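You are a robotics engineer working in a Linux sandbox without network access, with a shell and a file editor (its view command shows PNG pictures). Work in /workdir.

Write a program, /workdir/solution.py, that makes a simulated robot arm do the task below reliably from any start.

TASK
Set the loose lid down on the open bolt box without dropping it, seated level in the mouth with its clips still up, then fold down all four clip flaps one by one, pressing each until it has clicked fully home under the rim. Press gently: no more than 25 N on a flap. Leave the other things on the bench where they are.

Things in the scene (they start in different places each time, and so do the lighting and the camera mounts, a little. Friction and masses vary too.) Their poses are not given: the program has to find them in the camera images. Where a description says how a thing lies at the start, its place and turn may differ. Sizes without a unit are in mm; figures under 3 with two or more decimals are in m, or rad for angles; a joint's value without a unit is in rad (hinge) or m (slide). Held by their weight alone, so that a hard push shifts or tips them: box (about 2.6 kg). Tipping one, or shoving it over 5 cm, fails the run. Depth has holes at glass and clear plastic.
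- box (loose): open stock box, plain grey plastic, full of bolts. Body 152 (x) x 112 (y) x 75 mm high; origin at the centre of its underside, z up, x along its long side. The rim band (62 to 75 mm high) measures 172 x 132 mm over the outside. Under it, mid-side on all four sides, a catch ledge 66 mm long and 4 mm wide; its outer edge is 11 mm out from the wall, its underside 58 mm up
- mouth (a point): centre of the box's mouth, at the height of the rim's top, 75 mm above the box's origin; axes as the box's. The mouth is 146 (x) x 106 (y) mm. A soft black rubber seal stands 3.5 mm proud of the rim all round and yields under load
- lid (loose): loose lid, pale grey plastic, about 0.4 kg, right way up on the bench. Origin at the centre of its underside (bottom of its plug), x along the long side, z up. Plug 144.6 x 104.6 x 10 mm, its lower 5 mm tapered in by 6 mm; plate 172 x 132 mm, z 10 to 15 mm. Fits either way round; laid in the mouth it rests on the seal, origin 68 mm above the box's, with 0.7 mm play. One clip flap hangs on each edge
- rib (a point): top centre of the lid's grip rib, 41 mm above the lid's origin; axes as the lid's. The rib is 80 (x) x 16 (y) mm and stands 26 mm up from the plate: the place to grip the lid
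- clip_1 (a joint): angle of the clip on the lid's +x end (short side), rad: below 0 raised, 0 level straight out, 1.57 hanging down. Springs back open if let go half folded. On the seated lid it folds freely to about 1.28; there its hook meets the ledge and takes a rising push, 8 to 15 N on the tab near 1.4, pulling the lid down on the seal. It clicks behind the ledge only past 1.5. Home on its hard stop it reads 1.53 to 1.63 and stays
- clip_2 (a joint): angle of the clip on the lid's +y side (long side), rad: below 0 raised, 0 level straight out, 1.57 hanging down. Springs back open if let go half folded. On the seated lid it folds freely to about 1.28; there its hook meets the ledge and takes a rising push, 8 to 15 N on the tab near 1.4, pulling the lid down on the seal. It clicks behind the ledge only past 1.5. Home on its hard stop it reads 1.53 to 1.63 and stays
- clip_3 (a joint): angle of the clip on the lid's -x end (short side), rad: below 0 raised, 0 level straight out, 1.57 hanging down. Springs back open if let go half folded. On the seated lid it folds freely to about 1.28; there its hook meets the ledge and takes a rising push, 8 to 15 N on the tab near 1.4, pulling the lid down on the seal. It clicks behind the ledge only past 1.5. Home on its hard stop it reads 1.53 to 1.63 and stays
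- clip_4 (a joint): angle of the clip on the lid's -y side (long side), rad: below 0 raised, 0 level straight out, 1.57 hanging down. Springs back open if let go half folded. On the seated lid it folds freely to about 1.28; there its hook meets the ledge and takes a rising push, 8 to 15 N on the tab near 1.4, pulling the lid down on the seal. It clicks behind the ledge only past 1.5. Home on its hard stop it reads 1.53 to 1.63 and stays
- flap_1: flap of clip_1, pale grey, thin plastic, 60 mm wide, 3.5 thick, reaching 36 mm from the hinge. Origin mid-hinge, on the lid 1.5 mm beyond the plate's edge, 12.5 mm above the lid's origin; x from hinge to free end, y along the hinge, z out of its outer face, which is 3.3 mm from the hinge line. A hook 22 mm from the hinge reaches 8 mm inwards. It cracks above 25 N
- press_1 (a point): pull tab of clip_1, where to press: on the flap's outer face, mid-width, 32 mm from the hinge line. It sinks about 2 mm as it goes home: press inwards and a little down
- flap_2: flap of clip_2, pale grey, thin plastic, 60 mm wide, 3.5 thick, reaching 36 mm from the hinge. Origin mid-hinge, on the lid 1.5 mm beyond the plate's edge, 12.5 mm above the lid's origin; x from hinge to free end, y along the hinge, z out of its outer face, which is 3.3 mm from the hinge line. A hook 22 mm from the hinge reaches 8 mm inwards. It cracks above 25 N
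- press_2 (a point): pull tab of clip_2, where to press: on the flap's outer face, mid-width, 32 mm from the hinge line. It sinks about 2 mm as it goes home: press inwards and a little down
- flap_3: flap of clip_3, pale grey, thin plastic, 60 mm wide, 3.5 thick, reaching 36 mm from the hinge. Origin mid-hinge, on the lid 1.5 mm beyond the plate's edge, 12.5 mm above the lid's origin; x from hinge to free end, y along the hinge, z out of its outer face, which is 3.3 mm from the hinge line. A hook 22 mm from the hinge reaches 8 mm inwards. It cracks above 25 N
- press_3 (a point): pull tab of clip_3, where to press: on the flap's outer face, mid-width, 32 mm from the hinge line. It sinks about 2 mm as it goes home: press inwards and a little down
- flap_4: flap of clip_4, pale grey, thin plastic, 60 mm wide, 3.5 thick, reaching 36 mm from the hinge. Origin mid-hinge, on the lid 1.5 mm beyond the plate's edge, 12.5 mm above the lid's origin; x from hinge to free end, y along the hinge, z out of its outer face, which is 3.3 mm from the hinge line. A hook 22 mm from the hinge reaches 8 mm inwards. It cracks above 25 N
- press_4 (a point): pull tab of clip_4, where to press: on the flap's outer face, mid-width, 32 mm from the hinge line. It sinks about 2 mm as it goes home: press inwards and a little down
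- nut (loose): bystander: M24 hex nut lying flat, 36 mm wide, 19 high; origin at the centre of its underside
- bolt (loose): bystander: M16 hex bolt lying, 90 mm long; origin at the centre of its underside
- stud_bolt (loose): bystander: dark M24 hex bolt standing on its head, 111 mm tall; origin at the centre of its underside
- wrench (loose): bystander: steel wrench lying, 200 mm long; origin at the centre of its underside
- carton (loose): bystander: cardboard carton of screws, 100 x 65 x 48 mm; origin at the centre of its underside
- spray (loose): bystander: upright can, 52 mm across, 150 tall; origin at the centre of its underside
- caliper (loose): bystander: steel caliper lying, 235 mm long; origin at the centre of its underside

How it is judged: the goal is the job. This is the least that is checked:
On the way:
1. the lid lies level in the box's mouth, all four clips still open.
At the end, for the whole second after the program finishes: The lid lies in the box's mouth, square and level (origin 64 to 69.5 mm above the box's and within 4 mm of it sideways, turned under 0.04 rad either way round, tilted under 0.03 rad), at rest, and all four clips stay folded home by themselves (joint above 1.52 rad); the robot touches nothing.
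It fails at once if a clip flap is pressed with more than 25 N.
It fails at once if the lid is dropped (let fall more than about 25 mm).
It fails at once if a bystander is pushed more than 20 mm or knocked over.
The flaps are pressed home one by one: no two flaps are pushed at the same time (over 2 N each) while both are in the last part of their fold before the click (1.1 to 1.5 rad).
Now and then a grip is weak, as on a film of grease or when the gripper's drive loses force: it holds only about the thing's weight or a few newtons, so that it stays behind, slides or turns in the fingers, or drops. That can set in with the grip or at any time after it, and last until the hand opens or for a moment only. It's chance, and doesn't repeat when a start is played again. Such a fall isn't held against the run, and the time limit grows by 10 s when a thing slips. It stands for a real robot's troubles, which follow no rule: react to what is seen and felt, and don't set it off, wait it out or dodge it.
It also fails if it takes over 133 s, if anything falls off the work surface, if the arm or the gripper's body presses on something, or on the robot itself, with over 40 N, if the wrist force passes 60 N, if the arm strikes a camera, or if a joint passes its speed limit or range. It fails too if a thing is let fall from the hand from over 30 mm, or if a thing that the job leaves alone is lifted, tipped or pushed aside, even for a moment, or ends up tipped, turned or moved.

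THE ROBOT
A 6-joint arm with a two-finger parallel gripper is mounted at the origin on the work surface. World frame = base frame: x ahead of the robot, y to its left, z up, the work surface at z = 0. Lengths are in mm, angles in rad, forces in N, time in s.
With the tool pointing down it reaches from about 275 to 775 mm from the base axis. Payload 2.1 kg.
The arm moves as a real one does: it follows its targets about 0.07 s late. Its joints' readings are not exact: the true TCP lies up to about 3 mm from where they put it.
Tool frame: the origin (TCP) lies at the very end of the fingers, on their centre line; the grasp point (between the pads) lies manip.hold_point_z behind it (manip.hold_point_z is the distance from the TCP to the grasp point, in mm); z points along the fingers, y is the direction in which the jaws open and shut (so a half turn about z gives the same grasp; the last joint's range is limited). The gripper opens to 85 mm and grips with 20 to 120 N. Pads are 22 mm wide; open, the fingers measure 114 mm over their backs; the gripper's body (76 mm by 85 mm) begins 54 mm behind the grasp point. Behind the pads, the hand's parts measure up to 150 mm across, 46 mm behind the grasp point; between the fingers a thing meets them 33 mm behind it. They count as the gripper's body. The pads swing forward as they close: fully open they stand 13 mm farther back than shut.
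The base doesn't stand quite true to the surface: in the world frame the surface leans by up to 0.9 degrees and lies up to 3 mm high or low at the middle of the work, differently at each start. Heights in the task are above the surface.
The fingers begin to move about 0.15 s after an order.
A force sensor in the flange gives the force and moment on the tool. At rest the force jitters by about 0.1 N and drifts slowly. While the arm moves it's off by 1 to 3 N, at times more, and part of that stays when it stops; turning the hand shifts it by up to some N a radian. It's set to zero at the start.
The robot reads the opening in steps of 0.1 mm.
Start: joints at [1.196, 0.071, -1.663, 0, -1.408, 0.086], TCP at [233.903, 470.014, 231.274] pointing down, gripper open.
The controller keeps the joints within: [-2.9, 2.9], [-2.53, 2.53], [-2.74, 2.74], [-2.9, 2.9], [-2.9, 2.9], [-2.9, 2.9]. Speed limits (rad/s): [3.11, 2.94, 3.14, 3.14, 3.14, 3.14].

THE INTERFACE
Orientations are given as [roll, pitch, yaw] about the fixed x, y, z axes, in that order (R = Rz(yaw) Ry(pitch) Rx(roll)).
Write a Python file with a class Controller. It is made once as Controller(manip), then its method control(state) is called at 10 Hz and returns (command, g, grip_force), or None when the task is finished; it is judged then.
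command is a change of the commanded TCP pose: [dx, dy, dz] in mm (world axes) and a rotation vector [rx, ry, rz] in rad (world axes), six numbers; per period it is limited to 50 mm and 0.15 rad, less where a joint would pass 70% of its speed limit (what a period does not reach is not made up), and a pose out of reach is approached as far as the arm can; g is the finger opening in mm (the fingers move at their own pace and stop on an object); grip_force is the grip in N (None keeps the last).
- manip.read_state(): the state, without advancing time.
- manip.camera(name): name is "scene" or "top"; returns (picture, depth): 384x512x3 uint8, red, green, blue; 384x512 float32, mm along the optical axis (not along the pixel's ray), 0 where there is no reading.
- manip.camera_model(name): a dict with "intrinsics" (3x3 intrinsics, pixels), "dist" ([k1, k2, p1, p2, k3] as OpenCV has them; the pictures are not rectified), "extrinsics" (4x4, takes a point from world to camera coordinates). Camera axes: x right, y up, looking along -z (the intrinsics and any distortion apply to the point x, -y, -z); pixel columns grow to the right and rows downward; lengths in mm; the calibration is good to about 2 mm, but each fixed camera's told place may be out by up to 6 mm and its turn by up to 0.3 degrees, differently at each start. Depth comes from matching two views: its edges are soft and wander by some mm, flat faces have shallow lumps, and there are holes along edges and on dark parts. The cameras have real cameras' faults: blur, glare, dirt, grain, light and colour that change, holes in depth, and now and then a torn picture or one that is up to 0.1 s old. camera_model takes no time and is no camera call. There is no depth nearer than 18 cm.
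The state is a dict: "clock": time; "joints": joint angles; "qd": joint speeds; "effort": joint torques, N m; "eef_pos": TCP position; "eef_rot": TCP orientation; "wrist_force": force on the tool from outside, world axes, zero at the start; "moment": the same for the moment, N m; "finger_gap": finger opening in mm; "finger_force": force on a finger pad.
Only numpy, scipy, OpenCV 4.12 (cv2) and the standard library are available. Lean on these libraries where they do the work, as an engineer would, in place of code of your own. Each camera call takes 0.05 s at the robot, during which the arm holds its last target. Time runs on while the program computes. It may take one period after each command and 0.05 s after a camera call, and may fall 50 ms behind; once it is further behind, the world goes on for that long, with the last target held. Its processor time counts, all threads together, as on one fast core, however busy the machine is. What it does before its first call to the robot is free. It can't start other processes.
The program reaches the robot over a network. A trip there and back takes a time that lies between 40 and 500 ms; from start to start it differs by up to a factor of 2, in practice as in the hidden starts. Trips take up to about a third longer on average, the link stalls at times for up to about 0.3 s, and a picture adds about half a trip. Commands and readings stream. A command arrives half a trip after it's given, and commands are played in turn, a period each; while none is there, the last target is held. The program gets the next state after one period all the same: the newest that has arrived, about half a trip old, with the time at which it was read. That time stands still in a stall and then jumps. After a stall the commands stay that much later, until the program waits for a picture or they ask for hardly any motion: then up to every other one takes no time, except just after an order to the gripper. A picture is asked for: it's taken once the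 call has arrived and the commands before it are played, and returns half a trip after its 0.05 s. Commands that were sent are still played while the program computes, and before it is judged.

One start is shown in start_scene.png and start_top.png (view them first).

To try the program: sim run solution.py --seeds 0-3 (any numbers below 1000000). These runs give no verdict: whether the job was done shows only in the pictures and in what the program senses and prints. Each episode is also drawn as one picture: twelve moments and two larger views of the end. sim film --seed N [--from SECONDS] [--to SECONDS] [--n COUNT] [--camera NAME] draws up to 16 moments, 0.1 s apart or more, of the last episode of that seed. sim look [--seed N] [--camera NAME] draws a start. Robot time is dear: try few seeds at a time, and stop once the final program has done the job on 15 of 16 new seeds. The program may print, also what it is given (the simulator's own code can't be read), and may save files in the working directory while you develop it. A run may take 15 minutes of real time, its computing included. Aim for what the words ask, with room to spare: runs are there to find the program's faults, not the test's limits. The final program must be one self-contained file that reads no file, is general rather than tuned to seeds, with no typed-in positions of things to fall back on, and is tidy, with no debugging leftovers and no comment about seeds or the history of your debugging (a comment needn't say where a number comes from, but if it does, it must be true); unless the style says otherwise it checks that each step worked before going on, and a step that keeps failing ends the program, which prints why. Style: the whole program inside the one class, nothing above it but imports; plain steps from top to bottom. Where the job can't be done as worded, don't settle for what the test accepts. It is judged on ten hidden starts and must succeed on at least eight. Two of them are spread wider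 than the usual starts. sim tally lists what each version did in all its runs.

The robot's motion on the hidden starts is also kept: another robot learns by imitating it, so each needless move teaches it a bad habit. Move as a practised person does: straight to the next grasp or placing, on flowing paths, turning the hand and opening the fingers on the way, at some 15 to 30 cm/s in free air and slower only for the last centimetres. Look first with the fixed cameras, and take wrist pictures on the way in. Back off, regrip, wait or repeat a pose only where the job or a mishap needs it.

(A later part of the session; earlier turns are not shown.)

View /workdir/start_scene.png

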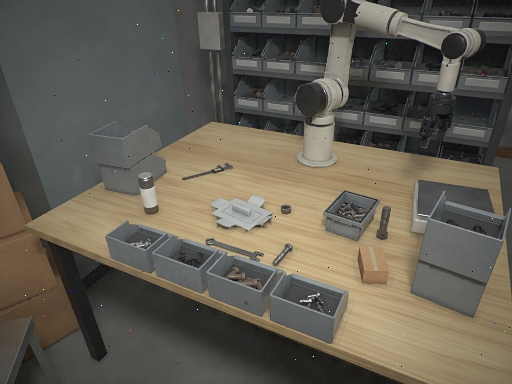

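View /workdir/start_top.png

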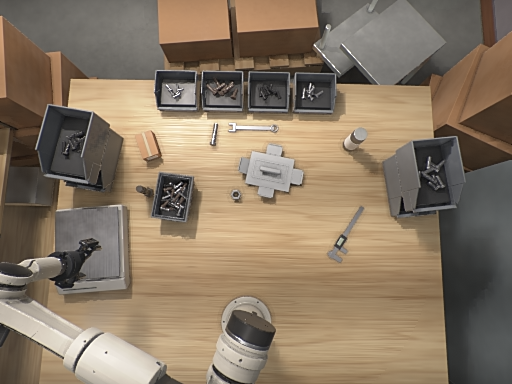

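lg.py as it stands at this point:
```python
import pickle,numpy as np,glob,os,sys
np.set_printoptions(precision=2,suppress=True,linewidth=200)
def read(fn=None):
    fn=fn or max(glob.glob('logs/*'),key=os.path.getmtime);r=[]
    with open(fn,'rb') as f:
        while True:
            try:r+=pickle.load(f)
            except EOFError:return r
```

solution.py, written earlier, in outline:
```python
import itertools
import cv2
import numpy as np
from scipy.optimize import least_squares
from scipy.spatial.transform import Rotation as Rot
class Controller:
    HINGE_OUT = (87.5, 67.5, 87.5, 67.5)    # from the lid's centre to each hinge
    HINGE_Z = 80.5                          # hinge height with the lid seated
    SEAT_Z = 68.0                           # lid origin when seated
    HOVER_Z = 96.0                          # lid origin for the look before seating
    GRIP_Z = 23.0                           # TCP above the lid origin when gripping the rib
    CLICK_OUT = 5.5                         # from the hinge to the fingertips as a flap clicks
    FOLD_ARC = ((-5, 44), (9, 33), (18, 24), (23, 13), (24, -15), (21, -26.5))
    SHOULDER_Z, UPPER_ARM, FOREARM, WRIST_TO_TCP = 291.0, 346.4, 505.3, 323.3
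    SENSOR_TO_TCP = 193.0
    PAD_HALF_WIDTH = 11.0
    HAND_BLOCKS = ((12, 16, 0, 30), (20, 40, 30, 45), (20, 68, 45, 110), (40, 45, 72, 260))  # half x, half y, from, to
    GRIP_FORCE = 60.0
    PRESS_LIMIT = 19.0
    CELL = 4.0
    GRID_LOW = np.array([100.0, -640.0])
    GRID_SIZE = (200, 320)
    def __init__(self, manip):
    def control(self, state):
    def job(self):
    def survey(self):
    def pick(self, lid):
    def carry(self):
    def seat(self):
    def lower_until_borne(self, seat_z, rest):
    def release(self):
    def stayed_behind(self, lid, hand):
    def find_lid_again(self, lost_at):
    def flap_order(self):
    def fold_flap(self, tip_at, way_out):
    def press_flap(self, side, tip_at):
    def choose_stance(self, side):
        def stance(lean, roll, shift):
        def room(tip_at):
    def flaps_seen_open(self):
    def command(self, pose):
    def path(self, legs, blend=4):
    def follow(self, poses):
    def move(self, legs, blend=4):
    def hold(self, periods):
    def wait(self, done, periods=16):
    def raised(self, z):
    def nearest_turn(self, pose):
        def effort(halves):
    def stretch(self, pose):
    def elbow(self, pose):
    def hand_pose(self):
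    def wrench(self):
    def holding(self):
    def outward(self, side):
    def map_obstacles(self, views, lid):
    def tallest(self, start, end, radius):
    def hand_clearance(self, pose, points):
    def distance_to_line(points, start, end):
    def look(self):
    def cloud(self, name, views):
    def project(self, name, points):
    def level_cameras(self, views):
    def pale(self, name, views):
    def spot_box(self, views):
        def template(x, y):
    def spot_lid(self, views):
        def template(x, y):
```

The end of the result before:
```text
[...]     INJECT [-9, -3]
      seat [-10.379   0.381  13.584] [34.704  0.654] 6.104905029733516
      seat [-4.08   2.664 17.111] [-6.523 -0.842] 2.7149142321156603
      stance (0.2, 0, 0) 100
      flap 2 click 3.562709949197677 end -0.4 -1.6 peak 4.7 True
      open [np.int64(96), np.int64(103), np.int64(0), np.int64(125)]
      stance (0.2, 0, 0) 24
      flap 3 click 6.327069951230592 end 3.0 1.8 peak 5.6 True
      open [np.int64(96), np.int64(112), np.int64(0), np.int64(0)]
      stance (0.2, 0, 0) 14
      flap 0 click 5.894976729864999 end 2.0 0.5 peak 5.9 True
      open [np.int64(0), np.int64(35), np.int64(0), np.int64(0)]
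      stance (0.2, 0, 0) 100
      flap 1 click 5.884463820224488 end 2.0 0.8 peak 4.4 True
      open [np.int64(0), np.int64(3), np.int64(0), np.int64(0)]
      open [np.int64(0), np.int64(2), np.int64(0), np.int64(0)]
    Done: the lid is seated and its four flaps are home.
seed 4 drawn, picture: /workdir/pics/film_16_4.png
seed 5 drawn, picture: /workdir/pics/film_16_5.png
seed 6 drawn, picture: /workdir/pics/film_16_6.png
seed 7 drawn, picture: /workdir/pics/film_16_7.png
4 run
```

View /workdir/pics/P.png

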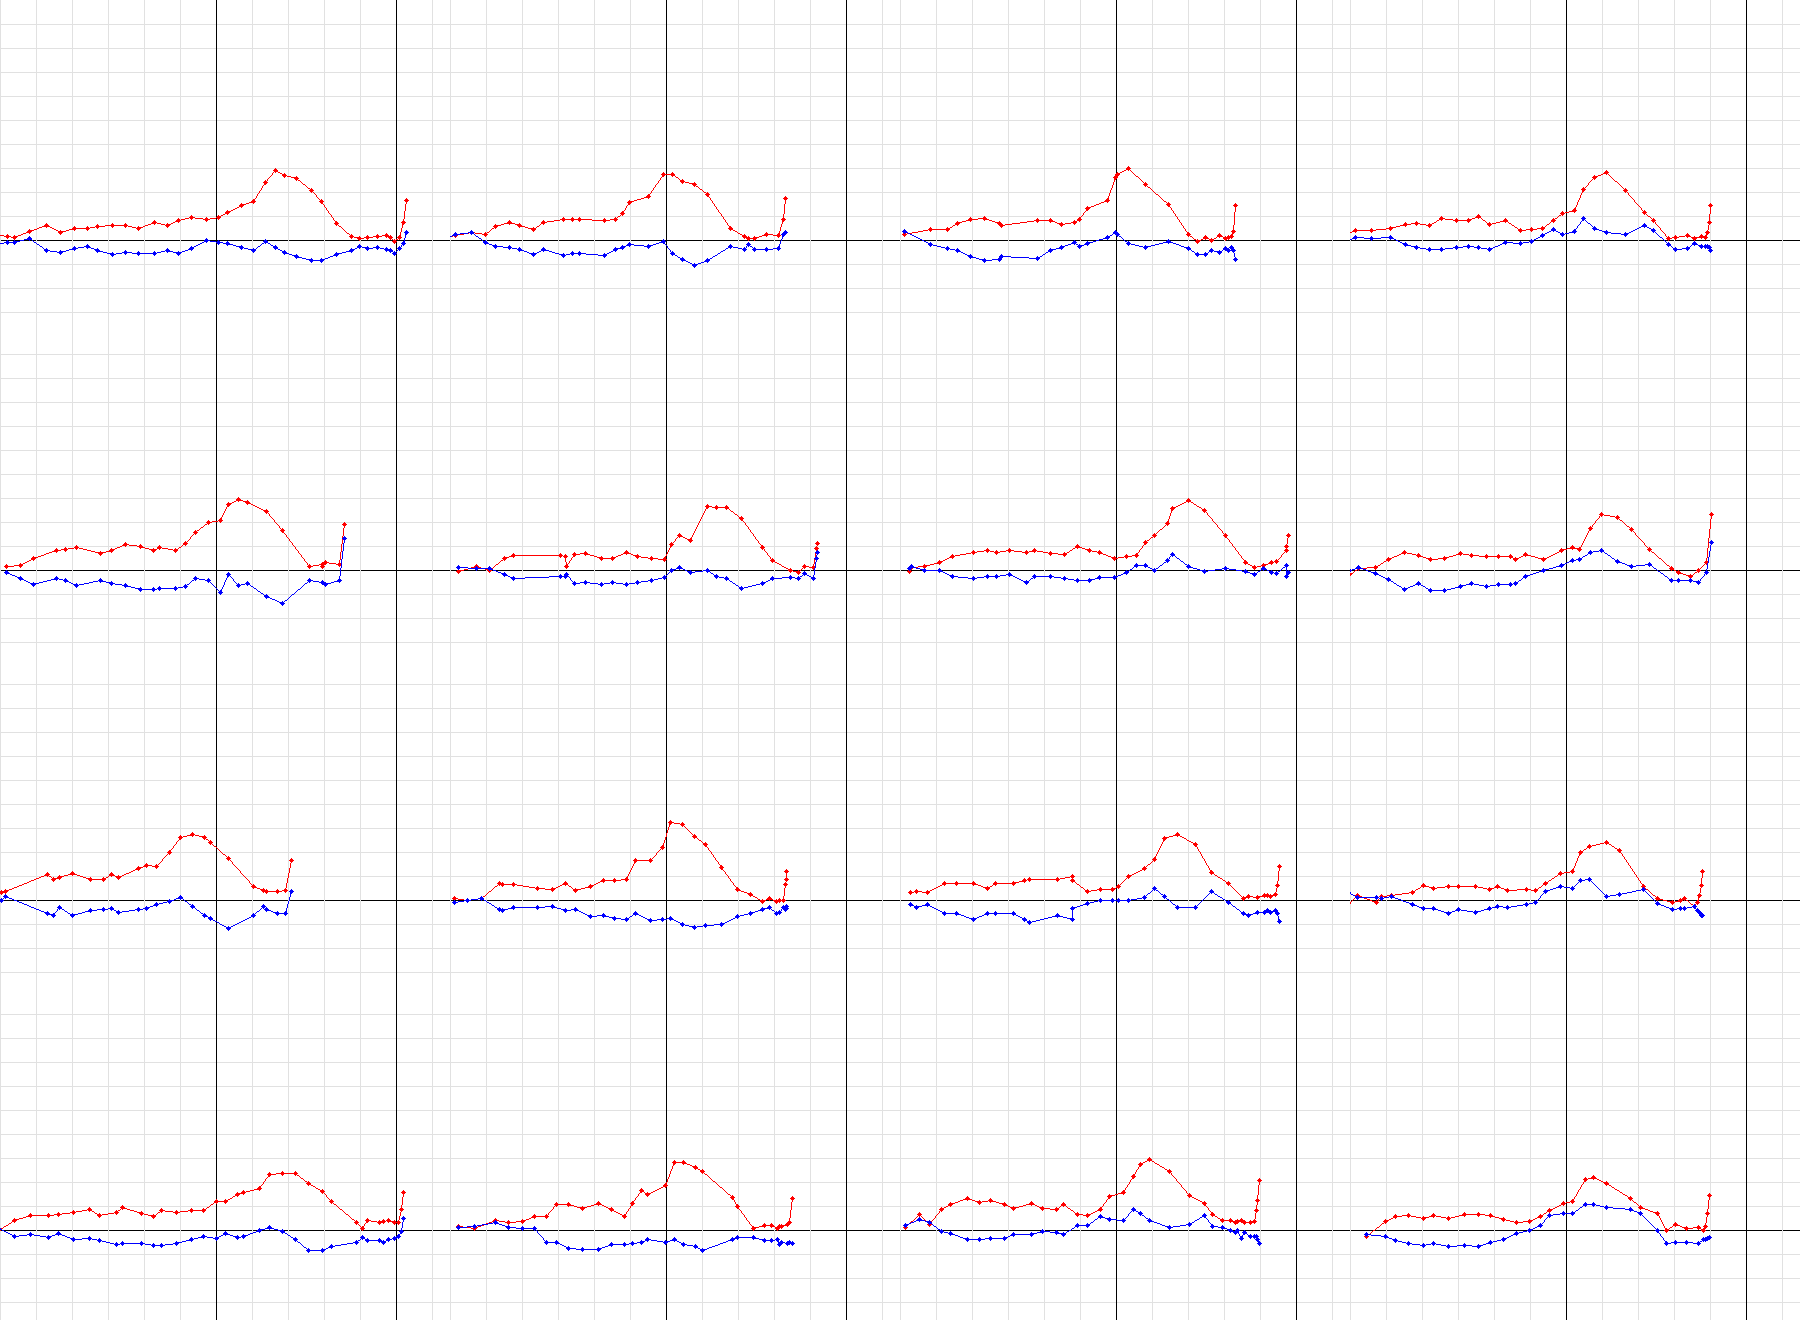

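```bash
cd /workdir; cat > hov.py <<'E'
from lg import *
import cv2,importlib,io,contextlib
from solution import Controller
np.set_printoptions(precision=3,suppress=True,linewidth=200)
class M:
    def __init__(s,r): s.mod={x[1]:x[2] for x in r if x[0]=='model'};s.q={}
    def camera_model(s,n): return s.mod[n]
    def camera(s,n): return s.q[n]
def looks(fn):
    r=read(fn);m=M(r);c=Controller(m);c.state=[x for x in r if x[0]=='st'][0][2];last=None;first=True
    for i,x in enumerate(r):
        if x[0]=='st':last=x
        if x[0]=='cam':
            m.q[x[1]]=x[2]
            if x[1]=='scene':
                if last is None:
                    try:c.lid0=c.survey()
                    except RuntimeError as e:print(e)
                else:
                    c.target=last[3];yield c,last,m
def over(c,name,im,parts,mask=None,S=4):
    P=c.project(name,parts).astype(np.float32);w,n=c.outline(P);at=w@P.reshape(-1,2)
    o=np.clip(at.mean(0).round().astype(int)-[55,45],0,[402,294])
    a=cv2.resize(im[o[1]:o[1]+90,o[0]:o[0]+110,::-1],None,fx=S,fy=S,interpolation=cv2.INTER_CUBIC)
    for p in at: cv2.circle(a,tuple(((p-o+.5)*S-.5).round().astype(int)),1,(0,0,255) if mask is None or np.isfinite(mask[int(p[1]),int(p[0])]) else (255,0,0),-1)
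    return a
if __name__=='__main__':
    R=[]
    for fn in sys.argv[1:]:
        for c,last,m in looks(fn):
            if abs(last[3][2]-119)<.1 and last[4]==0:
                print(fn);h,q=c.see_held_lid();v=c.look();I=c.hide_above(c.lid_images(v,h),v,151)
                R.append(np.hstack([over(c,n,m.q[n][0],c.lid_parts(h),I[n]) for n in m.q]))
    R+=[R[0]*0]*(len(R)%2)
    cv2.imwrite('pics/F.png',np.vstack([np.hstack(R[i:i+2]) for i in range(0,len(R),2)]))
E
python3 hov.py $(grep -o 'logs/.*pkl' out.txt) >/dev/null
```

View /workdir/pics/F.png

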